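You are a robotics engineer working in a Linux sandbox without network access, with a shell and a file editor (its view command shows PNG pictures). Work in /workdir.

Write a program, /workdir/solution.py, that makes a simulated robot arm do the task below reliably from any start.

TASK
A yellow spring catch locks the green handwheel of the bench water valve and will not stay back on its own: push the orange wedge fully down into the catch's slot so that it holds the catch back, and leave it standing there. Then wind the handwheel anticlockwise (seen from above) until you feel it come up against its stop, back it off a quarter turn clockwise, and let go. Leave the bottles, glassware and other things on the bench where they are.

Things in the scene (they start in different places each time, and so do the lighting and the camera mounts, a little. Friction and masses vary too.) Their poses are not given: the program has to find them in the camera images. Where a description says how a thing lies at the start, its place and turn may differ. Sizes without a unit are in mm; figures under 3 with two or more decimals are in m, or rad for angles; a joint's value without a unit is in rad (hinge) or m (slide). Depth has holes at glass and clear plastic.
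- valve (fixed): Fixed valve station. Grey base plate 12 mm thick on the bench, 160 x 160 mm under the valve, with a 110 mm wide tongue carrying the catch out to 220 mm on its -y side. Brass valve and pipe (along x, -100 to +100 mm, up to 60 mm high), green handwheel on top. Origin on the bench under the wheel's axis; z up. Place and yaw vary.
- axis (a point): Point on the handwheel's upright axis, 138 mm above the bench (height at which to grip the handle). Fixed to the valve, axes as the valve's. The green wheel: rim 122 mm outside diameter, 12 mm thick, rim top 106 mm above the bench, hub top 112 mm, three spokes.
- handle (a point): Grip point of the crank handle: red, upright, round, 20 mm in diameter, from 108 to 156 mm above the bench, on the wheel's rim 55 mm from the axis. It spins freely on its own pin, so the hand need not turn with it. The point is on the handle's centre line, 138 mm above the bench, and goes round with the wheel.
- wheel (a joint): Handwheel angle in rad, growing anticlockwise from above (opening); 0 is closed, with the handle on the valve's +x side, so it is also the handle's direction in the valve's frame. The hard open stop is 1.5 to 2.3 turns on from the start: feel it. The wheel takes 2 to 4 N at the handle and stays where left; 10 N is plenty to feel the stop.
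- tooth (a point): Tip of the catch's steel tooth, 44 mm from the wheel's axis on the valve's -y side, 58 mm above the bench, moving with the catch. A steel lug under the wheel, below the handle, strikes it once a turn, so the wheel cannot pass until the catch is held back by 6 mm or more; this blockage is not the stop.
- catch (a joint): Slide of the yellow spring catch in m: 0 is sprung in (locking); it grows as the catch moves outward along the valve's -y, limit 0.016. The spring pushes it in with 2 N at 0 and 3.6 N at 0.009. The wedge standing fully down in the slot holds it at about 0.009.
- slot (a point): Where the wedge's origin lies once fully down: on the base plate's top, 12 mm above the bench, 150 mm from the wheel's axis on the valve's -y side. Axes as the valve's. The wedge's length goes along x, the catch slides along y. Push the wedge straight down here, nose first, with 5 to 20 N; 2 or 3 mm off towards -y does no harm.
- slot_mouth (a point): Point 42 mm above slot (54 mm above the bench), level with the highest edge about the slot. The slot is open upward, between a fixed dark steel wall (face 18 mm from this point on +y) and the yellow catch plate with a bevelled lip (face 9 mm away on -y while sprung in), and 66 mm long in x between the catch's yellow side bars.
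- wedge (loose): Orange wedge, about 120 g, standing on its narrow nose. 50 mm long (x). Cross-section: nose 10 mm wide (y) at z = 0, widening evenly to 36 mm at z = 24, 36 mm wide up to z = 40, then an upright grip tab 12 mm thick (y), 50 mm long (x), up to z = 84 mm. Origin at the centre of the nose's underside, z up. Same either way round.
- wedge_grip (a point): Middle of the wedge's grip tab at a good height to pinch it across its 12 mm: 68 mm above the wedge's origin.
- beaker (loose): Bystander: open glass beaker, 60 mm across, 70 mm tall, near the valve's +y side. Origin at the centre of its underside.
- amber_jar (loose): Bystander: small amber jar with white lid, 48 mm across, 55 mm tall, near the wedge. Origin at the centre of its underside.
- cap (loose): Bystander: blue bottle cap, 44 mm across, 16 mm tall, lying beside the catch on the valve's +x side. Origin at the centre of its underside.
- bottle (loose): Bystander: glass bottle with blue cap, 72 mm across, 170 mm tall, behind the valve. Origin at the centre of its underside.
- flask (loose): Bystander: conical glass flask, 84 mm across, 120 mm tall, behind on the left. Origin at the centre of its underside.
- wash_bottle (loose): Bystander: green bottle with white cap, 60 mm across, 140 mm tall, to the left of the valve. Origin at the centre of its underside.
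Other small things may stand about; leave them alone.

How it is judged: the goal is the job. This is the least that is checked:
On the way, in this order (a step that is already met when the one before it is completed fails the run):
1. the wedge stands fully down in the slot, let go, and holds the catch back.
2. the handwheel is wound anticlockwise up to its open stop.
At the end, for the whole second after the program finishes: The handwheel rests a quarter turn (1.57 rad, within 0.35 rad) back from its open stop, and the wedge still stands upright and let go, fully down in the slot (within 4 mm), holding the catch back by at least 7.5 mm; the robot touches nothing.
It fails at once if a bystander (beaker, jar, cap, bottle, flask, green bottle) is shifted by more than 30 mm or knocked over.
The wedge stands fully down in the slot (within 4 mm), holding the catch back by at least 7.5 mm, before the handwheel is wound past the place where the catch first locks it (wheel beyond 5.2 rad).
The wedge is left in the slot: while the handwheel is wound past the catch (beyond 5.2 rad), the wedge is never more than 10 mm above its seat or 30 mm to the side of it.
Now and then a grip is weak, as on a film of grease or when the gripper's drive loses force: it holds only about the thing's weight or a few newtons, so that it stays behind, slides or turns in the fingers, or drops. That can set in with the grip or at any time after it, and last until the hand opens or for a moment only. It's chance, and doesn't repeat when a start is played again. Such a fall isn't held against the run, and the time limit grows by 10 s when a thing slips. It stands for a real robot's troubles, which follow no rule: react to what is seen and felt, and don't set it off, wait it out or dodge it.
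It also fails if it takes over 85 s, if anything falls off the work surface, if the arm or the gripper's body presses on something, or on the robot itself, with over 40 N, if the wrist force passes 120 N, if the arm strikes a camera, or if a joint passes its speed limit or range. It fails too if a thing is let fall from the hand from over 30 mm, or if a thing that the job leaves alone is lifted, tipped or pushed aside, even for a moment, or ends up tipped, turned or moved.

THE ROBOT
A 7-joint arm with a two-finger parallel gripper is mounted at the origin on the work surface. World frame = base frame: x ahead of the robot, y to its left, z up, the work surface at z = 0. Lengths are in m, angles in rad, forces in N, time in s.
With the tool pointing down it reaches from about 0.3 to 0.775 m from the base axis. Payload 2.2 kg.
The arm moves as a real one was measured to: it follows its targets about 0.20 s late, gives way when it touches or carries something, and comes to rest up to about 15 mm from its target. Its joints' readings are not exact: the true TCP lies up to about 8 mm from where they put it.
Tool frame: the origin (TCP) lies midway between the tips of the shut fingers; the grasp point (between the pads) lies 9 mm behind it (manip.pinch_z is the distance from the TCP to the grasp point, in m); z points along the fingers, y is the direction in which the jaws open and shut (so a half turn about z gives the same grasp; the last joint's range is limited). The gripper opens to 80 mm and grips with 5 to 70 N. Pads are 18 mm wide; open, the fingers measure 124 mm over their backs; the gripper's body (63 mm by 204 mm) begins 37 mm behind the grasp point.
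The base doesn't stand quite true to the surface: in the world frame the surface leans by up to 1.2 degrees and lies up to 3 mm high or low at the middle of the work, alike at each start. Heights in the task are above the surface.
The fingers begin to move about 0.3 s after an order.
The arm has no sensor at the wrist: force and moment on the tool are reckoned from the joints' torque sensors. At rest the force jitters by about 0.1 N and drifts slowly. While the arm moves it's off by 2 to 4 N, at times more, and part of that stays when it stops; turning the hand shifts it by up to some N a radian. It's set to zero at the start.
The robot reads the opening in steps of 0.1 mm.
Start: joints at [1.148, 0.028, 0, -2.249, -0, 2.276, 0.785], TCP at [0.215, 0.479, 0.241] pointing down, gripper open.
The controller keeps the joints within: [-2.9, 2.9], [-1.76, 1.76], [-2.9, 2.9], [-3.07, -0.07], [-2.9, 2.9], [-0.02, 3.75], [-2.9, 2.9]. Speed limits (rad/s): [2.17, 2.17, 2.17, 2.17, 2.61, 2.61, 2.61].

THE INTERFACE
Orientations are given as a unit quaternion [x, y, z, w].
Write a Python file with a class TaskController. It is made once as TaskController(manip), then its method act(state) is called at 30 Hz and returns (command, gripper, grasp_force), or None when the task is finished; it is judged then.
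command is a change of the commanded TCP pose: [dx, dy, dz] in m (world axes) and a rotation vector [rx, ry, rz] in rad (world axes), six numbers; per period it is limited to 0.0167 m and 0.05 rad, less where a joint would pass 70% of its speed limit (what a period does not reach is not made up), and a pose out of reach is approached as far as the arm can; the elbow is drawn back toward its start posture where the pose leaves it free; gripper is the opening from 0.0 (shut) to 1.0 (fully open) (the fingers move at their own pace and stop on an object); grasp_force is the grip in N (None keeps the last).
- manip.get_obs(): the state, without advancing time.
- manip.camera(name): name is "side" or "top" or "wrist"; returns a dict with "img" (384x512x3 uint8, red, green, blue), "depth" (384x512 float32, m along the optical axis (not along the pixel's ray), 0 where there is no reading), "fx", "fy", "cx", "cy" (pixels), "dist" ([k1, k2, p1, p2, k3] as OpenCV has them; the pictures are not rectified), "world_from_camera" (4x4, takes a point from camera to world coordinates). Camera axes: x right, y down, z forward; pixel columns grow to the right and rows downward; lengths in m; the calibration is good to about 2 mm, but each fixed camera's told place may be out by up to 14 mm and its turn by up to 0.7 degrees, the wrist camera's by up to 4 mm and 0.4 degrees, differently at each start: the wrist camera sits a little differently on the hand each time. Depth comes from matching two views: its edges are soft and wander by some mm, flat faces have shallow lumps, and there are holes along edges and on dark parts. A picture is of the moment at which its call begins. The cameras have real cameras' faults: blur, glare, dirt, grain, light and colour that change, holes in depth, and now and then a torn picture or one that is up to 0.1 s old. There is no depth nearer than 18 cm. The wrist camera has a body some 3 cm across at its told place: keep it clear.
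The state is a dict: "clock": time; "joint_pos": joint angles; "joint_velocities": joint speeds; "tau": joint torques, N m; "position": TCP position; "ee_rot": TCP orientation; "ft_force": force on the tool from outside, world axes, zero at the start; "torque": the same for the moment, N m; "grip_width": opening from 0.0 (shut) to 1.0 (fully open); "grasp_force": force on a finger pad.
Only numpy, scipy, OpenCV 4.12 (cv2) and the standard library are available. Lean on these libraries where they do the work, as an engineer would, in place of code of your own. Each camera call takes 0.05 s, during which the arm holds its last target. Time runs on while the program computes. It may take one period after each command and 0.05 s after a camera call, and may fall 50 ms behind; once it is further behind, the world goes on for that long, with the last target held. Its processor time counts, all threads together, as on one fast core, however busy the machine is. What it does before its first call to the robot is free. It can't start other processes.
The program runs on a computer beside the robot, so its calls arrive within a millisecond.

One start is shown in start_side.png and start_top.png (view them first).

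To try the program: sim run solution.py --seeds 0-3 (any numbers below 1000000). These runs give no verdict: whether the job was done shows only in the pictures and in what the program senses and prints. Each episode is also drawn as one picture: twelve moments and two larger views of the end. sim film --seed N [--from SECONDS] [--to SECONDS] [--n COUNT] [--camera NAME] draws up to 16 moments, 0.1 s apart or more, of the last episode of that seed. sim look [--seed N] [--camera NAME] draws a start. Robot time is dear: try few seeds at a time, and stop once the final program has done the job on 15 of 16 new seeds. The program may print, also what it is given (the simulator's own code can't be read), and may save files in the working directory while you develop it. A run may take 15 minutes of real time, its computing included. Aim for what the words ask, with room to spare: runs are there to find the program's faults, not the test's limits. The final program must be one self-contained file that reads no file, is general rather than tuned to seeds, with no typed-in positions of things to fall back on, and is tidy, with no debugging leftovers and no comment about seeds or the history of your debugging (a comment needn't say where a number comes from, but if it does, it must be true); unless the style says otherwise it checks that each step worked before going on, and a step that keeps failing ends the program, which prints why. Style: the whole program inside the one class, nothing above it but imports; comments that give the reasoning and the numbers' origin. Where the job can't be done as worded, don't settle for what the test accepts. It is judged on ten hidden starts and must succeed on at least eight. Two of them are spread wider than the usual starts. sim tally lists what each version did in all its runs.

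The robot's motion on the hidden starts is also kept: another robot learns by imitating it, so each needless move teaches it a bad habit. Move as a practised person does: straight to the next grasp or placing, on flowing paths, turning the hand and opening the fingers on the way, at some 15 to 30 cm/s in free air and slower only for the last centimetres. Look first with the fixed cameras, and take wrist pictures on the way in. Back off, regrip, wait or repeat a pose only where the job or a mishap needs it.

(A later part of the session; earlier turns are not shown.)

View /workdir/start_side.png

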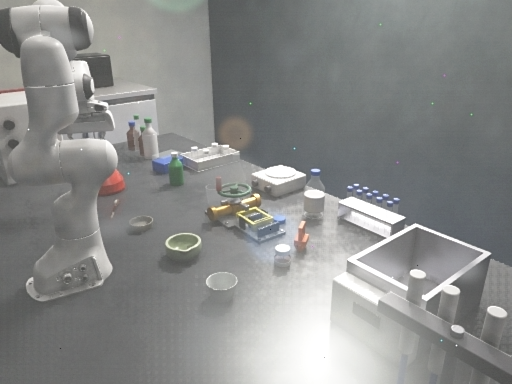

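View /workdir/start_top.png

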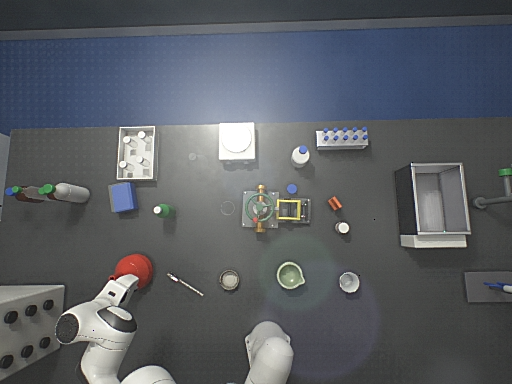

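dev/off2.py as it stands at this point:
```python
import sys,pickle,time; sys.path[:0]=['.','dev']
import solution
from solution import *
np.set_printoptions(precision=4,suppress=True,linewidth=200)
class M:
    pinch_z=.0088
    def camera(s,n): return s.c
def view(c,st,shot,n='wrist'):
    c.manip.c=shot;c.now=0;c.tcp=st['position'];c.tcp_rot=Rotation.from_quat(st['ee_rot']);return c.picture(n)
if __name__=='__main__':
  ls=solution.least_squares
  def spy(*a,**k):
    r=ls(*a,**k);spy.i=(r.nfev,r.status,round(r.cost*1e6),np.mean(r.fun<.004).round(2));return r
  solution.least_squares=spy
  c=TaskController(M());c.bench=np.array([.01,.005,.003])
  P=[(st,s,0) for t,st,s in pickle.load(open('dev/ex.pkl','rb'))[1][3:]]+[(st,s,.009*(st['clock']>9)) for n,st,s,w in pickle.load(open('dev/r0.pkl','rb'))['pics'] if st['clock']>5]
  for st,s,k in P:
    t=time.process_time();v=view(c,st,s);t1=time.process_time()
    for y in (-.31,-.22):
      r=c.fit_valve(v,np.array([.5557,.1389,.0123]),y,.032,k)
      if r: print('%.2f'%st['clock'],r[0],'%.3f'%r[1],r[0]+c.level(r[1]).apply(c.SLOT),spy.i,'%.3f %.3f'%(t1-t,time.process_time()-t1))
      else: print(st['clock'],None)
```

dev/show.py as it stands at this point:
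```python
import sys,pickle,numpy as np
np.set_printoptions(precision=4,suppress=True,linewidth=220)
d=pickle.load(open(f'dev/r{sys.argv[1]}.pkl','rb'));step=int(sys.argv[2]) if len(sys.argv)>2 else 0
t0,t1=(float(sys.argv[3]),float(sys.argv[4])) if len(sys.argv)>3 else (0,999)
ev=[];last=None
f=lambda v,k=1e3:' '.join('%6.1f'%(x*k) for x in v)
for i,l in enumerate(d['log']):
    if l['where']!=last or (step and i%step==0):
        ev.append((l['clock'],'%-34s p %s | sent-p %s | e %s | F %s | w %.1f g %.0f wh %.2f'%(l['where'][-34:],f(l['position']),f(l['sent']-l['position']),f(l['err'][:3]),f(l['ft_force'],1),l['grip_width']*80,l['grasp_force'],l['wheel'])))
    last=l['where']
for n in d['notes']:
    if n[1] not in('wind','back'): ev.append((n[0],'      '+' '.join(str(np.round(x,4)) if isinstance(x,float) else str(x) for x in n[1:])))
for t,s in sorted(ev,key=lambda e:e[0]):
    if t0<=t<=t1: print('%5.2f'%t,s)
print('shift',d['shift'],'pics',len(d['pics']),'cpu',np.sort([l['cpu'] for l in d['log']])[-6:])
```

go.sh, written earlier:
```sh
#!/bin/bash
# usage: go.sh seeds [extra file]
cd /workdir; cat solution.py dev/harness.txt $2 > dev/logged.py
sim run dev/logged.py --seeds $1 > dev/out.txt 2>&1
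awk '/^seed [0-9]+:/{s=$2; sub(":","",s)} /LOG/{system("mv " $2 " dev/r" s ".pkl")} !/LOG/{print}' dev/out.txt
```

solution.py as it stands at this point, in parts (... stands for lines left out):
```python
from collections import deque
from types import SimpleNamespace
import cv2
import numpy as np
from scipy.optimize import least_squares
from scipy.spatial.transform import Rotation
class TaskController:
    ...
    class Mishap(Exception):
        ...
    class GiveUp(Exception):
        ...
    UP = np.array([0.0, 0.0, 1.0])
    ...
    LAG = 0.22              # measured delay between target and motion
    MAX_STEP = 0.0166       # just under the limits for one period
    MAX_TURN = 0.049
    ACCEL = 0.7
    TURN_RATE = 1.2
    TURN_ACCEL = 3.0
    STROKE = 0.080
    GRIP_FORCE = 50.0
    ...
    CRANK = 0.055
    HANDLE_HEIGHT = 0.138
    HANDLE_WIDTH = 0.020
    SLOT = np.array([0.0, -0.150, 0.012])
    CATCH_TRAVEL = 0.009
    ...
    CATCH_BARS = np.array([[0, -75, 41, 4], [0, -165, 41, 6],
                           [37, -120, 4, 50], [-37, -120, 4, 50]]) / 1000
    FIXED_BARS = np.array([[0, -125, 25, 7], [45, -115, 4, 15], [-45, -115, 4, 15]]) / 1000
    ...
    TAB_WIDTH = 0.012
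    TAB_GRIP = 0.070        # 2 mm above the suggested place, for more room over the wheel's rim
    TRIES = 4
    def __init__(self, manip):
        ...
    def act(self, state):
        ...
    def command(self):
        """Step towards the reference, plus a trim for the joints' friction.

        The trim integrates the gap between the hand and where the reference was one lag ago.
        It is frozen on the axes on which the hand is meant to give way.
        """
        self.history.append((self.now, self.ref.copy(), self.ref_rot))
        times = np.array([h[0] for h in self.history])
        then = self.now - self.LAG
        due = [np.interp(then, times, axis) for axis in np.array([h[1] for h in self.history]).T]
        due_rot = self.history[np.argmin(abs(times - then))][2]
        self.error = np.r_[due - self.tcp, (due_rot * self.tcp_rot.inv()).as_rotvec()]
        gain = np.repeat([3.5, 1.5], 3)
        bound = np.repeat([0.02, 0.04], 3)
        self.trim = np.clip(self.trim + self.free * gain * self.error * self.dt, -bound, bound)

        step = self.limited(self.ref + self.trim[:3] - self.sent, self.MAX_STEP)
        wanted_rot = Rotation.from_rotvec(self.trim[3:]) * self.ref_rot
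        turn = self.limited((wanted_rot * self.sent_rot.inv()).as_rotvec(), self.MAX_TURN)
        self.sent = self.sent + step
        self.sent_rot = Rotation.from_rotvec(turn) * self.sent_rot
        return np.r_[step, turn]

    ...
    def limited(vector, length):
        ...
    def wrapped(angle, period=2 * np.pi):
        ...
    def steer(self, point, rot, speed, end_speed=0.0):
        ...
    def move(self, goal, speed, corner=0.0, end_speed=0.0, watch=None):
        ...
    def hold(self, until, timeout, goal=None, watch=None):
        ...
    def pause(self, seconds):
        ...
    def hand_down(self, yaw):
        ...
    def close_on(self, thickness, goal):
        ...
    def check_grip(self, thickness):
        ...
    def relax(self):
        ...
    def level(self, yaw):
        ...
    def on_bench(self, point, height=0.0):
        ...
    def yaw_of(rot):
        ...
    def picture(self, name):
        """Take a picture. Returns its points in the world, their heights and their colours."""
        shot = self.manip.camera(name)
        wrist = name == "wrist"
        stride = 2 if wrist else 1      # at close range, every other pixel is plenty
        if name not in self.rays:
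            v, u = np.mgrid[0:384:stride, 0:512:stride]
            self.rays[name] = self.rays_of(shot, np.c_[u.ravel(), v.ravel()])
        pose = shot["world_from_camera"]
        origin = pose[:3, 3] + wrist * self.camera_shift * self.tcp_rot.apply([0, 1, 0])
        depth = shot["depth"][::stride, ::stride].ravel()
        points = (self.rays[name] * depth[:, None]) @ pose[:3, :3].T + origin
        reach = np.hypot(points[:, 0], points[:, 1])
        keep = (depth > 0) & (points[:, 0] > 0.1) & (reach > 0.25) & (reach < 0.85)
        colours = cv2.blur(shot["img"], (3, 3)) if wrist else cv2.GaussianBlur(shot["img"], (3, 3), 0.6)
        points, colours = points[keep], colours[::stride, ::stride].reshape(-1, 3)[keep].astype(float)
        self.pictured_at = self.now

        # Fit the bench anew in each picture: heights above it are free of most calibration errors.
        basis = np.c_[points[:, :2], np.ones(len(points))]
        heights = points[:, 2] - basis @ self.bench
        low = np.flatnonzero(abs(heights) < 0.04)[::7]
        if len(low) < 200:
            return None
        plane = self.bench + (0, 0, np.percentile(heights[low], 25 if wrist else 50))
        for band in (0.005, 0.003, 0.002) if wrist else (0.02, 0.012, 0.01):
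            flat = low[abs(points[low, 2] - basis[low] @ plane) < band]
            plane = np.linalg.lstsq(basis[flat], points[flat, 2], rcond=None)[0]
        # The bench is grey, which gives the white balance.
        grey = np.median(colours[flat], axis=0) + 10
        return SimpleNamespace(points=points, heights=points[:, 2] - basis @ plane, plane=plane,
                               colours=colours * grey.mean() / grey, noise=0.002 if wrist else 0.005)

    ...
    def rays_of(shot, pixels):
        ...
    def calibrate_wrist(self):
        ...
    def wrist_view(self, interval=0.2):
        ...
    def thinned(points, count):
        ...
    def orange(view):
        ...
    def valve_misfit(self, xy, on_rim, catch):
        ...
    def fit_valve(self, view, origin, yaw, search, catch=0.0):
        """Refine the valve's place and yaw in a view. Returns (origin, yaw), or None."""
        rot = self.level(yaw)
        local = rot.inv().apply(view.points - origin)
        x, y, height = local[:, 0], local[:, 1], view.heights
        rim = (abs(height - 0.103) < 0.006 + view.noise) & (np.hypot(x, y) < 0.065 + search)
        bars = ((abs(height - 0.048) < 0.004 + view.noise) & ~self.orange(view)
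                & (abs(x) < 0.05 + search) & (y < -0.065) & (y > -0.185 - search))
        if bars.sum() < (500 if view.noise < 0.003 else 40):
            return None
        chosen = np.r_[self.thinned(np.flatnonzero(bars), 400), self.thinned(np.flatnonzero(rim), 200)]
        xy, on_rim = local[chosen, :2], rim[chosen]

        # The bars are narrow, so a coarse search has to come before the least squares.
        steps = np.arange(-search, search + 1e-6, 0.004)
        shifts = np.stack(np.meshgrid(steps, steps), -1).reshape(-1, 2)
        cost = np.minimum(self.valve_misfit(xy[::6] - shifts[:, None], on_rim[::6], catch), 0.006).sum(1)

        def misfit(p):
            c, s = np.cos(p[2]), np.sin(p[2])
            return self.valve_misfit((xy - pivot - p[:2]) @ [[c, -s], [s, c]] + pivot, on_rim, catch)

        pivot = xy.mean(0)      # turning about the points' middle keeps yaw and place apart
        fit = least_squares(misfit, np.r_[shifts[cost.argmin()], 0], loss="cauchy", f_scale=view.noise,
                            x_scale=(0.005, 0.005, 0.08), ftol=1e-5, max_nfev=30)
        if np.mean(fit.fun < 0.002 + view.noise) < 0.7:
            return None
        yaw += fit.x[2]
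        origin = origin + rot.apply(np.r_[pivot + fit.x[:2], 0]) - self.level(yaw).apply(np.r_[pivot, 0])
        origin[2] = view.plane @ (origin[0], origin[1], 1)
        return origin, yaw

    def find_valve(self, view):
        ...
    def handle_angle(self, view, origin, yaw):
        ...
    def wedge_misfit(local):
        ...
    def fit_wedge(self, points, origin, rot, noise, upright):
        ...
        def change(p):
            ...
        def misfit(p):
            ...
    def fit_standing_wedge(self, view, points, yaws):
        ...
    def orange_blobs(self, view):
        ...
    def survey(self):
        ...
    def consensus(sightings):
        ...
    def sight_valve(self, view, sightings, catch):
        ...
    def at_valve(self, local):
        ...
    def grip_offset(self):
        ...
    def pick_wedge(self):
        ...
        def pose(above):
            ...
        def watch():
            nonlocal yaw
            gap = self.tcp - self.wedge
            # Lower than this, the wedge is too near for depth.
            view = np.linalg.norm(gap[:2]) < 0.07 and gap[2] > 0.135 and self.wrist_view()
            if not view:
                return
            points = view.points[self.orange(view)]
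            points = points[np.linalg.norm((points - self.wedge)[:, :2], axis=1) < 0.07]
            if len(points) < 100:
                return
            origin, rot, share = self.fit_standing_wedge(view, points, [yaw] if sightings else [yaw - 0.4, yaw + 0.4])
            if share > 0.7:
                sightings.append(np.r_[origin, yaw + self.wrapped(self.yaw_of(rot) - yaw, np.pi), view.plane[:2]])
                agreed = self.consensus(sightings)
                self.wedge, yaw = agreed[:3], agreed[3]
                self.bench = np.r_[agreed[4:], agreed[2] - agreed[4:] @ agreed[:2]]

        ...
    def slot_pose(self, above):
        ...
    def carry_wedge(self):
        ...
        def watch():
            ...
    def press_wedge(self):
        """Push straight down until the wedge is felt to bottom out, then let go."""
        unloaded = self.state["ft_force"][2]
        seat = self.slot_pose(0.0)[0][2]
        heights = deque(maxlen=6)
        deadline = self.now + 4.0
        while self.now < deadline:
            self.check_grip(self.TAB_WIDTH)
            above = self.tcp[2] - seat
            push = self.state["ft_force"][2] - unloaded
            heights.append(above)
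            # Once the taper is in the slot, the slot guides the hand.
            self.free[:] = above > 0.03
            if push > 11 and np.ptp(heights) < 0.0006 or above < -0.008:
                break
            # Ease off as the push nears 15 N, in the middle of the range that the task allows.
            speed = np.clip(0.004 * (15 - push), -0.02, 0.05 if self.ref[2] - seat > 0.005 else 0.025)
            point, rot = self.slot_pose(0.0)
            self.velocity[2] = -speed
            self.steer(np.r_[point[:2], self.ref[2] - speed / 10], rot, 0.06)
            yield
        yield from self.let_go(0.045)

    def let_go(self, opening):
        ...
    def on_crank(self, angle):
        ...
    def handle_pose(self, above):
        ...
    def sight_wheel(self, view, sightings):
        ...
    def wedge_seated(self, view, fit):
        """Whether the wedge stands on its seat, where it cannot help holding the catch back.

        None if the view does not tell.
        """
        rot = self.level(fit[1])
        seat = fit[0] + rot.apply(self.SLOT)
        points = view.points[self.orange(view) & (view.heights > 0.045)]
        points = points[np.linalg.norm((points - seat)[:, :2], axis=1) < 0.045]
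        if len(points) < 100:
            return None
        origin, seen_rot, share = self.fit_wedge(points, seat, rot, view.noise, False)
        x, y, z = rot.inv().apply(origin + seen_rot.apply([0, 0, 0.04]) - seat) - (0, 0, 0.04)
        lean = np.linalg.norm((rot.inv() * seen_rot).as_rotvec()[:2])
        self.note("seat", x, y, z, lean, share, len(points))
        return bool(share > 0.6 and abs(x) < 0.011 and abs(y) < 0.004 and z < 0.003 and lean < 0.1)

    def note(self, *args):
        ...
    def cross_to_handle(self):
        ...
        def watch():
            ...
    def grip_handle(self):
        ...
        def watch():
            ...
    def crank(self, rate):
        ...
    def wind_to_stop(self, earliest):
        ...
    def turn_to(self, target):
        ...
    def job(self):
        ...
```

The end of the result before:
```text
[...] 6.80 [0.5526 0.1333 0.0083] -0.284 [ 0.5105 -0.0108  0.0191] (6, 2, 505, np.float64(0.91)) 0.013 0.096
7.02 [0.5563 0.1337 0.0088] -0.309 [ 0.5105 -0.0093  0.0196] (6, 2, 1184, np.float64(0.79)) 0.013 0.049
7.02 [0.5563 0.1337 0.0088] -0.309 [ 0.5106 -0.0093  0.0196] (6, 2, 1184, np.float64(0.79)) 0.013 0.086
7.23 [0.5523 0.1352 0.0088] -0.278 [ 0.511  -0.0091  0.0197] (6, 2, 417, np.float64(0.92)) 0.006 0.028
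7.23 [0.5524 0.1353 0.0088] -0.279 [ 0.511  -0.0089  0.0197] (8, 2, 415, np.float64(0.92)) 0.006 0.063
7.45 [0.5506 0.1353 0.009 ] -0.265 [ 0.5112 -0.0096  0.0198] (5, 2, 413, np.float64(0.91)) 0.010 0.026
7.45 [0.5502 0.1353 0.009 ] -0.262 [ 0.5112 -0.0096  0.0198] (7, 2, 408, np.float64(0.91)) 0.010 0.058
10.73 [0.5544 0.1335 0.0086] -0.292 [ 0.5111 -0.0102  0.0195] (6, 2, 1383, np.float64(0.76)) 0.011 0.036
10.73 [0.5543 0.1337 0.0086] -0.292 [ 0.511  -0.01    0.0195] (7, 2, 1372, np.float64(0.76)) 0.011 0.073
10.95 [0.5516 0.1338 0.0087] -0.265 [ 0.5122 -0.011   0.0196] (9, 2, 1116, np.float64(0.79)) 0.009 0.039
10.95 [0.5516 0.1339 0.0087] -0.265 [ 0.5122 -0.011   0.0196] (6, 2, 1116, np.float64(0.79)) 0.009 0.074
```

```bash
cd /workdir; python3 - <<'E'
s=open('solution.py').read()
def rep(a,b):
    global s
    assert s.count(a)==1,a
    s=s.replace(a,b)
def between(a,b,new):
    global s
    i=s.index(a);j=s.index(b,i);s=s[:i]+new+s[j:]
rep("""(np.hypot(x, y) < 0.065 + search)
""","""(abs(np.hypot(x, y) - self.CRANK) < 0.008 + search)
        rim &= view.altitude > 0.285     # from lower down, only scraps of it have depth
""")
rep("""grey, noise=0.002 if wrist else 0.005)""","""grey, noise=0.002 if wrist else 0.005,
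                               altitude=origin[2] - plane @ (origin[0], origin[1], 1))""")
rep("""(abs(height - 0.048) < 0.004 + view.noise) & ~self.orange(view)
                & (abs(x) < 0.05 + search) & (y < -0.065) & (y > -0.185 - search))""","""(abs(height - 0.049) < 0.003 + view.noise)
                & (abs(x) < 0.05 + search) & (y < -0.065) & (y > -0.185 - search))
        if catch:                       # leave out the wedge's shoulders
            bars &= (abs(x) > 0.03) | (abs(y - self.SLOT[1]) > 0.019)""")
rep("xy[::6] - shifts[:, None], on_rim[::6]","xy[::8] - shifts[:, None], on_rim[::8]")
between("        fit = least_squares(misfit, np.r_[shifts","        yaw += fit.x[2]",'''        options = dict(loss="cauchy", f_scale=view.noise, x_scale=(0.005, 0.005, 0.08), ftol=1e-4, max_nfev=20)
        fit = least_squares(misfit, np.r_[shifts[cost.argmin()], 0], **options)
        agree = fit.fun < 0.002 + view.noise
        if agree.mean() < 0.7:
            return None
        xy, on_rim = xy[agree], on_rim[agree]       # once more, without spokes and stray points
        fit = least_squares(misfit, fit.x, **options)
''')
between("            points = view.points[self.orange(view)]\n            points = points[np.linalg.norm((points - self.wedge)","            if len(points) < 100",'''            # By shape alone, for bright light bleaches its top. Its tab is higher than the jar.
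            plan = view.points[:, :2]
            tab = (abs(view.heights - 0.078) < 0.012) & (np.linalg.norm(plan - self.wedge[:2], axis=1) < 0.06)
            middle = plan[tab].mean(0) if tab.sum() > 30 and not sightings else self.wedge[:2]
            points = view.points[(view.heights > 0.02) & (np.linalg.norm(plan - middle, axis=1) < 0.042)]
''')
between("        rot = self.level(fit[1])\n        seat =","    def note(",'''        local = self.level(fit[1]).inv().apply(view.points - fit[0]) - self.SLOT
        tab = local[(np.hypot(local[:, 0], local[:, 1]) < 0.045) & (local[:, 2] > 0.06)]
        if len(tab) < 80:
            return None
        top = tab[tab[:, 2] > np.percentile(tab[:, 2], 90) - 0.003]
        _, y, z = np.median(top, axis=0)
        self.note("seat", y, z - 0.084, len(top), np.ptp(top[:, 0]))
        return bool(abs(y) < 0.005 and abs(z - 0.084) < 0.0025)

''')
rep("""        step = self.limited(self.ref + self.trim[:3] - self.sent, self.MAX_STEP)""","""        wanted = self.ref + self.trim[:3] + 0.6 * (self.free * self.error)[:3]
        step = self.limited(wanted - self.sent, self.MAX_STEP)""")
rep("self.free[:] = above > 0.03","self.free[1:] = above > 0.03")
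open('solution.py','w').write(s)
E
OMP_NUM_THREADS=1 OPENBLAS_NUM_THREADS=1 python3 dev/off2.py | awk 'NR%2';  dev/go.sh 0; python3 dev/show.py 0 6 2.8 99
```

```text
1.68 [0.5555 0.1429 0.011 ] -0.272 [ 0.5151 -0.0016  0.0219] (3, 2, 85, np.float64(1.0)) 0.019 0.038
2.10 [0.5543 0.1383 0.0105] -0.277 [ 0.5131 -0.006   0.0213] (3, 2, 67, np.float64(1.0)) 0.010 0.032
2.52 [0.5507 0.1354 0.0092] -0.261 [ 0.5119 -0.0096  0.0201] (4, 2, 73, np.float64(1.0)) 0.010 0.037
2.93 [0.5508 0.1346 0.0088] -0.266 [ 0.5113 -0.0101  0.0196] (5, 2, 82, np.float64(1.0)) 0.010 0.036
3.35 [0.5506 0.1347 0.0088] -0.263 [ 0.5115 -0.0102  0.0197] (4, 2, 72, np.float64(1.0)) 0.010 0.032
3.43 [0.5506 0.1346 0.0088] -0.262 [ 0.5116 -0.0103  0.0196] (4, 2, 82, np.float64(1.0)) 0.007 0.032
5.25 [0.5471 0.134  0.0078] -0.267 [ 0.5074 -0.0108  0.0187] (3, 2, 44, np.float64(1.0)) 0.011 0.026
7.4667 None
9.0833 None
11.70 [0.5523 0.1352 0.0091] -0.265 [ 0.5129 -0.0096  0.0199] (3, 2, 76, np.float64(1.0)) 0.009 0.036
6.58 [0.5502 0.1327 0.0077] -0.271 [ 0.5099 -0.0119  0.0186] (3, 2, 79, np.float64(1.0)) 0.011 0.030
6.80 [0.5494 0.1341 0.0082] -0.258 [ 0.511  -0.011   0.0191] (3, 2, 84, np.float64(1.0)) 0.008 0.021
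7.02 [0.551  0.135  0.0087] -0.266 [ 0.5115 -0.0098  0.0196] (2, 2, 73, np.float64(1.0)) 0.010 0.026
7.23 [0.5514 0.1354 0.0088] -0.269 [ 0.5113 -0.0093  0.0197] (3, 2, 82, np.float64(1.0)) 0.010 0.026
7.45 [0.5507 0.1357 0.009 ] -0.265 [ 0.5113 -0.0091  0.0199] (3, 2, 95, np.float64(1.0)) 0.008 0.025
10.73 [0.552  0.1359 0.0086] -0.270 [ 0.5118 -0.0087  0.0195] (3, 2, 121, np.float64(1.0)) 0.009 0.028
10.95 [0.5523 0.1358 0.0087] -0.265 [ 0.5129 -0.0091  0.0196] (4, 2, 118, np.float64(0.99)) 0.010 0.038
seed 0: ran (21.23 s, 0.05 s of it while the program computed)
  peaks (forces smoothed over 0.04 s; joint_speed as a share of its limit): {'wrist_N': 19.44, 'joint_speed': 0.39}
  printed:
seed 0 drawn, picture: /workdir/pics/film_10_0.png
1 run
 2.90 pick_wedge/move                    p  580.5 -160.4  232.4 | sent-p   43.4  -45.3  -11.4 | e    2.8    0.5   -2.5 | F    4.5  -12.3   -0.5 | w 50.0 g 0 wh 4.13
 2.90       wedge [ 0.6128 -0.2185  0.0064] [-0.8473  0.0128  0.0039] 0.9333 844
 2.90       wedge [ 0.6127 -0.2185  0.0064] [-0.848   0.0128  0.0039] 0.9333 844
 3.12       wedge [ 0.612  -0.2196  0.0056] [-0.8548 -0.01    0.0121] 0.9667 793
 3.20 pick_wedge/move                    p  616.9 -214.2  218.7 | sent-p   17.4  -17.6  -27.7 | e   -1.2   -2.4    1.5 | F    5.0  -12.7   -0.5 | w 50.0 g 0 wh 4.13
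 3.33       wedge [ 0.611  -0.2199  0.0052] [-0.838  -0.0103  0.0105] 0.9567 875
 3.45 pick_wedge/move                    p  623.7 -230.8  187.7 | sent-p    5.2    1.2  -32.6 | e   -2.7    1.8    1.6 | F    2.8  -12.4   -0.0 | w 50.0 g 0 wh 4.13
 3.55       wedge [ 0.6105 -0.2196  0.0051] [-0.8577 -0.0101  0.0107] 0.9767 1121
 3.70 pick_wedge/move                    p  625.5 -229.1  152.5 | sent-p   -3.6   -0.6  -36.3 | e   -6.4   -0.1   -0.6 | F    3.7  -11.6   -1.3 | w 50.0 g 0 wh 4.13
 3.77       wedge [ 0.6104 -0.2192  0.005 ] [-0.8563 -0.0098  0.0103] 0.9667 895
 3.95 pick_wedge/move                    p  620.1 -228.7  113.8 | sent-p    0.5   -2.3  -29.7 | e   -1.4   -0.6    0.6 | F    3.0  -11.7    0.1 | w 50.0 g 0 wh 4.13
 4.15 pick_wedge/move                    p  617.3 -230.3   86.4 | sent-p    4.8    0.6  -17.2 | e    0.7    0.9    1.2 | F    4.2  -10.8   -0.3 | w 50.0 g 0 wh 4.13
 4.25 pick_wedge/hold                    p  617.4 -229.9   76.5 | sent-p    4.9   -0.0   -8.0 | e    0.7    0.4    3.1 | F    5.4  -11.5   -0.0 | w 50.0 g 0 wh 4.13
 4.35 pick_wedge/close_on/hold           p  617.7 -228.8   69.6 | sent-p    4.6   -1.8   -1.6 | e    0.4   -0.6    2.2 | F    4.3  -12.0   -2.3 | w 50.0 g 0 wh 4.13
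 4.55 pick_wedge/close_on/hold           p  618.7 -228.1   66.2 | sent-p    2.9   -3.7    1.3 | e   -0.6   -1.3    0.6 | F    4.3  -11.9   -1.0 | w 50.0 g 0 wh 4.13
 4.75 pick_wedge/close_on/hold           p  619.0 -229.3   66.0 | sent-p    2.0   -2.2    1.8 | e   -0.8   -0.1    0.5 | F    3.8  -11.9   -1.2 | w 43.9 g 0 wh 4.13
 4.95 pick_wedge/close_on/hold           p  619.0 -229.7   65.6 | sent-p    1.2   -1.5    2.7 | e   -0.9    0.3    0.8 | F    3.8  -11.5   -1.5 | w 24.5 g 0 wh 4.13
 5.08 carry_wedge/move                   p  619.1 -229.6   65.4 | sent-p    0.7   -1.5    4.2 | e   -1.0    0.2    1.0 | F    2.9  -11.2    1.5 | w 11.6 g 50 wh 4.13
 5.15 carry_wedge/move                   p  619.2 -229.6   65.4 | sent-p    0.4   -1.5    8.4 | e   -1.0    0.2    1.0 | F    3.1  -11.5    0.7 | w 11.6 g 50 wh 4.13
 5.35 carry_wedge/move                   p  619.5 -229.7   66.4 | sent-p   -0.9   -1.2   39.9 | e   -1.3    0.3    3.3 | F    3.3  -11.5   -3.8 | w 11.6 g 50 wh 4.13
 5.55 carry_wedge/move                   p  623.2 -231.8   85.9 | sent-p  -10.6    6.6   68.2 | e   -5.0    2.3   11.2 | F    4.3  -12.0   -4.8 | w 11.6 g 50 wh 4.13
 5.75 carry_wedge/move                   p  624.6 -228.7  134.5 | sent-p  -27.7   26.5   39.3 | e   -7.5    1.7    0.6 | F    5.9  -13.1   -1.6 | w 11.6 g 50 wh 4.13
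 5.95 carry_wedge/move                   p  613.7 -207.8  166.9 | sent-p  -36.8   44.2    1.5 | e   -5.3    0.7   -8.6 | F    6.8  -13.4   -1.2 | w 11.6 g 50 wh 4.13
 6.15 carry_wedge/move                   p  591.2 -168.1  162.6 | sent-p  -28.6   42.6   12.4 | e    1.2   -1.8    1.7 | F    6.0   -9.3   -2.9 | w 11.6 g 50 wh 4.13
 6.35 carry_wedge/move                   p  574.6 -128.1  161.4 | sent-p  -29.3   41.9   21.9 | e    0.2   -1.4    5.4 | F    6.7   -8.5   -3.1 | w 11.6 g 50 wh 4.13
 6.55 carry_wedge/move                   p  558.8  -87.9  171.4 | sent-p  -32.6   41.1   10.8 | e   -1.4   -1.3   -2.1 | F    5.5   -8.9   -2.1 | w 11.6 g 50 wh 4.13
 6.58       valve (array([0.5499, 0.1328, 0.0076]), np.float64(-0.26588224269673894)) [ 0.5103 -0.0119  0.0191]
 6.70 carry_wedge/hold                   p  543.7  -58.3  174.6 | sent-p  -29.5   32.2    2.6 | e    0.6   -0.7   -3.4 | F    6.5   -5.6   -2.6 | w 11.6 g 50 wh 4.13
 6.80 carry_wedge/hold                   p  534.3  -42.3  173.9 | sent-p  -24.4   26.7    2.2 | e    1.3    2.6   -1.9 | F    4.6   -7.2   -2.5 | w 11.6 g 50 wh 4.13
 6.80       valve (array([0.55  , 0.1342, 0.0083]), np.float64(-0.2595982429717475)) [ 0.5113 -0.0109  0.0189]
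 6.88 carry_wedge/move                   p  526.1  -29.8  171.2 | sent-p  -16.5   16.4    0.7 | e    1.9    1.5   -0.9 | F    5.6   -5.9   -2.6 | w 11.6 g 50 wh 4.13
 7.02       valve (array([0.5508, 0.1359, 0.0088]), np.float64(-0.25933811845515925)) [ 0.5122 -0.0092  0.0192]
 7.10 carry_wedge/move                   p  513.6  -11.9  164.6 | sent-p    2.4   -4.6  -12.4 | e    5.1   -1.8   -0.4 | F    5.0   -6.3   -2.2 | w 11.6 g 50 wh 4.13
 7.23       valve (array([0.5513, 0.136 , 0.0089]), np.float64(-0.2640821664252573)) [ 0.512  -0.0089  0.0193]
 7.32 carry_wedge/hold                   p  512.8  -13.0  154.3 | sent-p   12.6   -4.6  -28.6 | e    7.5   -1.3   -9.9 | F    6.0   -7.2   -1.1 | w 11.6 g 50 wh 4.13
 7.35 carry_wedge/hold                   p  513.4  -13.7  151.1 | sent-p   12.9   -3.8  -27.1 | e    7.3   -1.0  -10.0 | F    5.9   -7.6   -1.6 | w 11.6 g 50 wh 4.13
 7.55 carry_wedge/hold                   p  515.3  -15.8  127.9 | sent-p   16.6   -0.1   -2.2 | e    7.7    1.3   -0.0 | F    6.8   -6.8   -2.6 | w 11.6 g 50 wh 4.13
 7.72 press_wedge                        p  520.3  -15.5  119.2 | sent-p   12.0    0.3   13.5 | e    2.8    1.0    8.3 | F    7.0   -6.3   -3.9 | w 11.6 g 50 wh 4.13
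 7.75 press_wedge                        p  521.9  -15.4  119.7 | sent-p    9.7    0.3   11.9 | e    1.2    0.9    7.8 | F    7.1   -6.3   -4.0 | w 11.6 g 50 wh 4.13
 7.95 press_wedge                        p  528.3  -14.5  124.2 | sent-p   -2.2   -0.5   -3.8 | e   -4.8    0.2    1.0 | F    6.9   -6.5   -2.8 | w 11.6 g 50 wh 4.13
 8.15 press_wedge                        p  525.6  -14.3  120.1 | sent-p   -0.1   -0.6  -15.6 | e   -1.8    0.2   -5.0 | F    7.8   -6.4   -1.4 | w 11.6 g 50 wh 4.13
 8.35 press_wedge                        p  523.1  -13.6  107.5 | sent-p    4.1   -1.3  -11.2 | e    0.8   -0.5   -2.4 | F    6.6   -6.3    1.8 | w 11.6 g 50 wh 4.13
 8.55 press_wedge                        p  523.3   -9.4   97.9 | sent-p    4.3   -5.5   -9.2 | e    0.6   -4.7   -1.8 | F    6.8   -4.9    1.5 | w 11.6 g 50 wh 4.13
 8.75 press_wedge                        p  523.4  -10.4   93.5 | sent-p    4.4   -4.5  -10.7 | e    0.5   -3.7   -5.1 | F    6.0   -5.9    3.7 | w 11.6 g 50 wh 4.13
 8.95 press_wedge                        p  523.5  -11.9   90.3 | sent-p    4.6   -3.0  -12.4 | e    0.4   -2.2   -7.9 | F    6.0   -6.4    1.1 | w 11.6 g 50 wh 4.13
 9.15 press_wedge                        p  522.6  -11.5   81.7 | sent-p    6.7   -3.4   -8.8 | e    1.3   -2.6   -4.3 | F    5.7   -6.7    0.4 | w 11.6 g 50 wh 4.13
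 9.35 press_wedge                        p  523.1  -11.7   79.0 | sent-p    6.6   -3.3   -9.7 | e    0.8   -2.4   -6.6 | F    3.3   -6.9    6.0 | w 11.6 g 50 wh 4.13
 9.48 press_wedge/let_go/hold            p  523.1  -11.7   78.9 | sent-p    0.0    0.0    0.0 | e    0.0    0.0    0.0 | F    3.1   -7.0    7.4 | w 11.6 g 50 wh 4.13
 9.55 press_wedge/let_go/hold            p  523.1  -11.7   78.9 | sent-p   -0.0    0.0    0.0 | e   -0.0    0.0    0.0 | F    2.5   -6.9    8.5 | w 11.6 g 50 wh 4.13
 9.75 press_wedge/let_go/hold            p  523.1  -11.6   79.0 | sent-p   -0.1   -0.1   -0.1 | e   -0.1   -0.1   -0.1 | F    2.7   -8.6    6.0 | w 11.6 g 50 wh 4.13
 9.95 cross_to_handle/move               p  523.1  -11.4   78.9 | sent-p    0.0   -0.5    0.8 | e    0.0   -0.3    0.0 | F    5.1   -8.6    1.5 | w 24.0 g 0 wh 4.13
10.15 cross_to_handle/move               p  523.1  -11.4   78.9 | sent-p    0.0   -0.6   22.1 | e    0.0   -0.2    0.4 | F    5.1   -8.5    1.4 | w 42.7 g 0 wh 4.13
10.35 cross_to_handle/move               p  525.1  -11.8   88.1 | sent-p   -4.0   -0.0   68.0 | e   -2.0    0.2    9.4 | F    5.0   -9.0   -1.3 | w 45.0 g 0 wh 4.13
10.55 cross_to_handle/move               p  528.1  -13.0  133.2 | sent-p  -11.8    5.8   76.6 | e   -5.0    1.3    8.5 | F    5.2   -7.2   -1.6 | w 45.0 g 0 wh 4.13
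10.68       valve (array([0.5511, 0.1357, 0.0086]), np.float64(-0.2624182774759076)) [ 0.512  -0.0092  0.0189]
10.68       handle None
10.68       seat 0.0012 -0.0003 372 0.048
10.80 cross_to_handle/move               p  524.1   -8.6  207.7 | sent-p  -14.0   33.3   20.5 | e   -1.9    2.4   -8.6 | F    5.2   -7.8    1.4 | w 45.0 g 0 wh 4.13
10.90       valve (array([0.5524, 0.1354, 0.0087]), np.float64(-0.2664763368973302)) [ 0.5127 -0.0094  0.0189]
10.90       handle 4.12
11.05 cross_to_handle/move               p  517.1   24.7  228.7 | sent-p  -12.7   50.4   -0.3 | e    0.2    1.9   -2.9 | F    6.3   -8.1   -0.5 | w 45.0 g 0 wh 4.12
11.12 grip_handle/move                   p  515.1   37.8  227.5 | sent-p  -12.1   48.4    1.5 | e    0.3    1.4   -0.5 | F    4.7  -10.1   -1.9 | w 45.0 g 0 wh 4.12
11.12       valve (array([0.5533, 0.1359, 0.0092]), np.float64(-0.26634064884394926)) [ 0.5137 -0.0089  0.0196]
11.12       handle 4.12
11.30 grip_handle/move                   p  508.7   76.8  225.8 | sent-p   -6.2   24.7   -9.4 | e    1.8   -2.3    1.2 | F    3.9   -8.1   -1.3 | w 45.0 g 0 wh 4.12
11.50 grip_handle/move                   p  502.4   99.2  219.6 | sent-p    5.0    2.0  -36.5 | e    5.2   -1.6   -5.3 | F    4.7   -7.0   -0.8 | w 46.1 g 0 wh 4.12
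11.70 grip_handle/move                   p  503.3  101.2  193.1 | sent-p    7.6   -1.0  -35.2 | e    4.4   -0.9   -5.7 | F    5.9   -7.4    0.2 | w 49.9 g 0 wh 4.12
11.90 grip_handle/move                   p  506.7   99.0  161.5 | sent-p    4.7    1.2  -15.6 | e    1.5    0.0    4.3 | F    7.8   -7.9   -1.5 | w 50.0 g 0 wh 4.12
12.07 grip_handle/hold                   p  508.3   98.2  146.8 | sent-p    2.8    2.7   -6.1 | e    0.2    0.7    4.1 | F    7.1   -8.3   -1.8 | w 50.0 g 0 wh 4.12
12.10 grip_handle/hold                   p  508.6   98.3  145.1 | sent-p    2.4    2.5   -5.3 | e   -0.0    0.6    2.8 | F    6.8   -8.2   -1.2 | w 50.0 g 0 wh 4.12
12.27 grip_handle/close_on/hold          p  509.6   99.7  140.5 | sent-p    1.2    0.7   -3.2 | e   -0.9   -0.9   -2.1 | F    5.9   -7.5   -1.0 | w 50.0 g 0 wh 4.12
12.30 grip_handle/close_on/hold          p  509.7   99.9  139.9 | sent-p    1.1    0.5   -2.7 | e   -1.0   -1.2   -2.0 | F    6.0   -7.3   -0.9 | w 50.0 g 0 wh 4.12
12.50 grip_handle/close_on/hold          p  509.7  100.3  137.7 | sent-p    1.1    0.1   -0.5 | e   -1.0   -1.5   -0.6 | F    6.1   -7.3   -0.4 | w 50.0 g 0 wh 4.12
12.70 grip_handle/close_on/hold          p  510.0  100.1  137.7 | sent-p    0.9    0.3   -0.5 | e   -1.2   -1.3   -0.7 | F    6.1   -7.1   -0.5 | w 40.8 g 0 wh 4.12
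12.90 grip_handle/close_on/hold          p  510.3  100.5  137.7 | sent-p    0.5   -0.1   -0.6 | e   -1.6   -1.7   -0.8 | F    8.8   -3.8   -3.3 | w 21.2 g 2 wh 4.12
12.93 wind_to_stop                       p  510.4  101.3  137.7 | sent-p    0.5   -0.6    0.0 | e    0.5   -0.6    0.0 | F    3.7   -9.0    3.5 | w 19.1 g 50 wh 4.12
13.10 wind_to_stop                       p  510.3  101.1  137.6 | sent-p   11.6  -10.0    0.2 | e    0.6   -0.4    0.1 | F    4.6   -6.6    3.1 | w 19.1 g 50 wh 4.12
13.30 wind_to_stop                       p  513.9   97.3  137.8 | sent-p   37.1  -15.1    0.4 | e    5.9   -4.6   -0.0 | F    2.3   -6.5   -1.7 | w 19.1 g 50 wh 4.22
13.50 wind_to_stop                       p  531.6   85.5  137.7 | sent-p   48.8    4.5    0.9 | e   16.3   -3.1    0.4 | F   -1.5   -8.6   -0.9 | w 19.1 g 50 wh 4.60
13.70 wind_to_stop                       p  559.0   81.6  137.8 | sent-p   42.1   30.7    1.4 | e   18.6    7.0    0.8 | F    1.9  -15.2   -2.3 | w 19.1 g 50 wh 5.10
13.90 wind_to_stop                       p  586.6   93.0  138.0 | sent-p   20.2   49.1    1.6 | e   12.9   16.6    1.2 | F    5.4  -14.0   -1.2 | w 19.1 g 50 wh 5.64
14.10 wind_to_stop                       p  604.7  119.4  138.3 | sent-p   -8.9   51.1    1.3 | e    2.2   19.7    1.2 | F   11.1  -13.9   -1.0 | w 19.1 g 50 wh 6.22
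14.30 wind_to_stop                       p  603.8  156.6  138.6 | sent-p  -32.4   32.0    0.8 | e   -6.3   11.3    1.0 | F    5.8  -11.9    5.5 | w 19.1 g 50 wh 6.91
14.50 wind_to_stop                       p  583.1  182.4  138.7 | sent-p  -42.0    8.7    0.1 | e   -8.8    5.0    0.7 | F    8.0  -11.3    4.6 | w 19.1 g 50 wh 7.52
14.70 wind_to_stop                       p  559.4  191.2  138.7 | sent-p  -45.3  -14.1   -0.4 | e  -15.3    0.4    0.2 | F    9.8   -6.6    1.7 | w 19.1 g 50 wh 7.98
14.90 wind_to_stop                       p  533.9  188.2  138.6 | sent-p  -35.1  -37.3   -0.7 | e  -17.4   -9.1   -0.2 | F    8.3   -1.5    3.2 | w 19.1 g 50 wh 8.46
15.10 wind_to_stop                       p  510.5  171.6  138.4 | sent-p  -10.9  -51.1   -0.7 | e  -10.8  -17.8   -0.5 | F    2.2    0.3    4.9 | w 19.1 g 50 wh 9.00
15.30 wind_to_stop                       p  498.3  141.6  138.1 | sent-p   18.2  -46.4   -0.4 | e    0.5  -18.1   -0.4 | F   -2.2   -3.6    4.6 | w 19.1 g 50 wh 9.61
15.50 wind_to_stop                       p  506.8  106.1  137.8 | sent-p   37.5  -23.4    0.3 | e    7.5   -8.8   -0.1 | F    3.9   -4.3   -2.5 | w 19.1 g 50 wh 10.29
15.70 wind_to_stop                       p  529.1   86.6  137.7 | sent-p   45.3    0.3    0.8 | e   12.2   -3.3    0.3 | F    3.7   -6.4   -1.4 | w 19.1 g 50 wh 10.84
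15.90 wind_to_stop                       p  554.4   81.3  137.8 | sent-p   43.2   25.2    1.3 | e   17.1    4.5    0.7 | F    1.2  -11.5   -2.1 | w 19.1 g 50 wh 11.30
16.10 wind_to_stop                       p  581.5   89.4  137.9 | sent-p   25.5   46.0    1.5 | e   14.3   14.6    1.1 | F    4.7  -13.0   -2.3 | w 19.1 g 50 wh 11.81
16.30 wind_to_stop                       p  601.8  112.2  138.2 | sent-p   -1.9   52.0    1.4 | e    4.9   20.1    1.2 | F   10.0  -15.3   -1.4 | w 19.1 g 50 wh 12.37
16.50 wind_to_stop                       p  606.5  146.7  138.6 | sent-p  -18.1   31.7    0.9 | e   -5.4   15.2    1.0 | F   12.5  -10.1   -0.6 | w 19.1 g 50 wh 13.01
16.70 wind_to_stop                       p  594.7  172.1  138.7 | sent-p  -21.1   15.7    0.7 | e   -5.0    5.1    0.8 | F    3.5  -11.0    3.2 | w 19.1 g 50 wh 13.52
16.90 wind_to_stop                       p  583.7  182.0  138.7 | sent-p  -27.1   10.0    0.4 | e   -8.5    5.1    0.7 | F    9.2  -10.4    2.1 | w 19.1 g 50 wh 13.79
17.10 wind_to_stop                       p  570.4  188.7  138.7 | sent-p  -31.3    2.0    0.1 | e  -12.1    3.1    0.4 | F    9.7   -9.0    3.2 | w 19.1 g 50 wh 14.06
17.30 wind_to_stop                       p  564.1  190.3  138.7 | sent-p  -41.1   -6.4   -0.2 | e  -23.2    0.7    0.1 | F   22.5   -7.2   -2.6 | w 19.1 g 50 wh 14.18
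17.33 turn_to                            p  564.0  190.3  138.7 | sent-p  -24.7   -3.8    0.1 | e  -26.0    0.0    0.1 | F   22.6   -7.1   -1.1 | w 19.1 g 50 wh 14.18
17.50 turn_to                            p  564.6  190.2  139.0 | sent-p   13.9   -4.8    0.4 | e  -40.1   -5.4   -0.5 | F   14.3   -7.5   -2.4 | w 19.1 g 50 wh 14.17
17.70 turn_to                            p  566.1  189.7  139.0 | sent-p   31.6  -22.0    0.6 | e   10.0   -3.2    0.4 | F    2.7   -4.3   -2.7 | w 19.1 g 50 wh 14.14
17.90 turn_to                            p  579.6  183.9  139.0 | sent-p   27.1  -40.7    0.6 | e   16.6  -14.0    0.6 | F    5.9    2.5   -3.9 | w 19.1 g 50 wh 13.87
18.10 turn_to                            p  598.4  165.7  138.8 | sent-p    5.2  -47.6    0.5 | e    7.8  -20.0    0.7 | F   14.1    3.1   -2.0 | w 19.1 g 50 wh 13.38
18.30 turn_to                            p  607.7  132.8  138.3 | sent-p   -8.1  -23.2    0.9 | e   -3.3  -12.3    1.0 | F    6.2   -5.4    4.4 | w 19.1 g 50 wh 12.75
18.40 let_go/hold                        p  605.2  119.2  138.2 | sent-p    0.0    0.0    0.0 | e    0.0    0.0    0.0 | F    5.2   -7.2    2.6 | w 19.1 g 50 wh 12.57
18.50 let_go/hold                        p  603.1  114.0  138.1 | sent-p    2.1    5.2    0.1 | e    2.1    5.2    0.1 | F    6.1   -8.9    2.6 | w 19.1 g 50 wh 12.57
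18.70 let_go/hold                        p  603.1  114.0  138.1 | sent-p    2.1    5.2    0.1 | e    2.1    5.2    0.1 | F    7.4  -10.1    3.1 | w 19.1 g 50 wh 12.57
18.87 move                               p  602.5  115.2  137.6 | sent-p    4.6    6.9    1.7 | e    2.7    4.0    0.5 | F    6.7   -9.2    0.4 | w 31.4 g 0 wh 12.57
18.90 move                               p  602.4  115.6  137.6 | sent-p    5.1    6.8    3.4 | e    2.8    3.7    0.6 | F    7.1   -9.4    0.3 | w 34.6 g 0 wh 12.57
19.10 move                               p  601.8  117.8  137.8 | sent-p    8.3    4.8   30.1 | e    3.4    1.4    1.7 | F    7.1   -9.9   -0.2 | w 49.3 g 0 wh 12.57
19.30 move                               p  605.4  119.6  153.2 | sent-p    3.8    2.2   63.1 | e   -0.2   -0.3    9.2 | F    5.5   -8.1   -3.3 | w 50.0 g 0 wh 12.57
19.50 move                               p  609.0  120.3  199.2 | sent-p   -3.9    0.5   42.9 | e   -3.8   -1.0    2.8 | F    6.9   -7.0   -1.3 | w 50.0 g 0 wh 12.57
19.60 pause/hold                         p  607.6  120.0  222.4 | sent-p   -2.8    0.7   17.6 | e   -2.4   -0.7   -4.3 | F    7.6   -5.8    0.3 | w 50.0 g 0 wh 12.57
19.70 pause/hold                         p  605.1  119.5  237.2 | sent-p    1.0    1.3   -1.7 | e    0.1   -0.3   -8.3 | F    6.0   -7.1    2.0 | w 50.0 g 0 wh 12.57
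19.83                                    p  604.0  119.3  240.9 | sent-p    2.9    1.6   -8.3 | e    1.0   -0.1   -8.3 | F    6.5   -6.7    0.8 | w 50.0 g 0 wh 12.45
19.83       valve (array([0.5568, 0.136 , 0.0081]), np.float64(-0.2706418895328454)) [ 0.5165 -0.0087  0.0183]
19.83       handle 6.17
19.83       final ((array([0.5568, 0.136 , 0.0081]), np.float64(-0.2706418895328454)), np.float64(6.17)) -1.7279
shift -0.00030892024798253193 pics 15 cpu [0.0487 0.0494 0.057  0.0581 0.0865 0.098 ]
```

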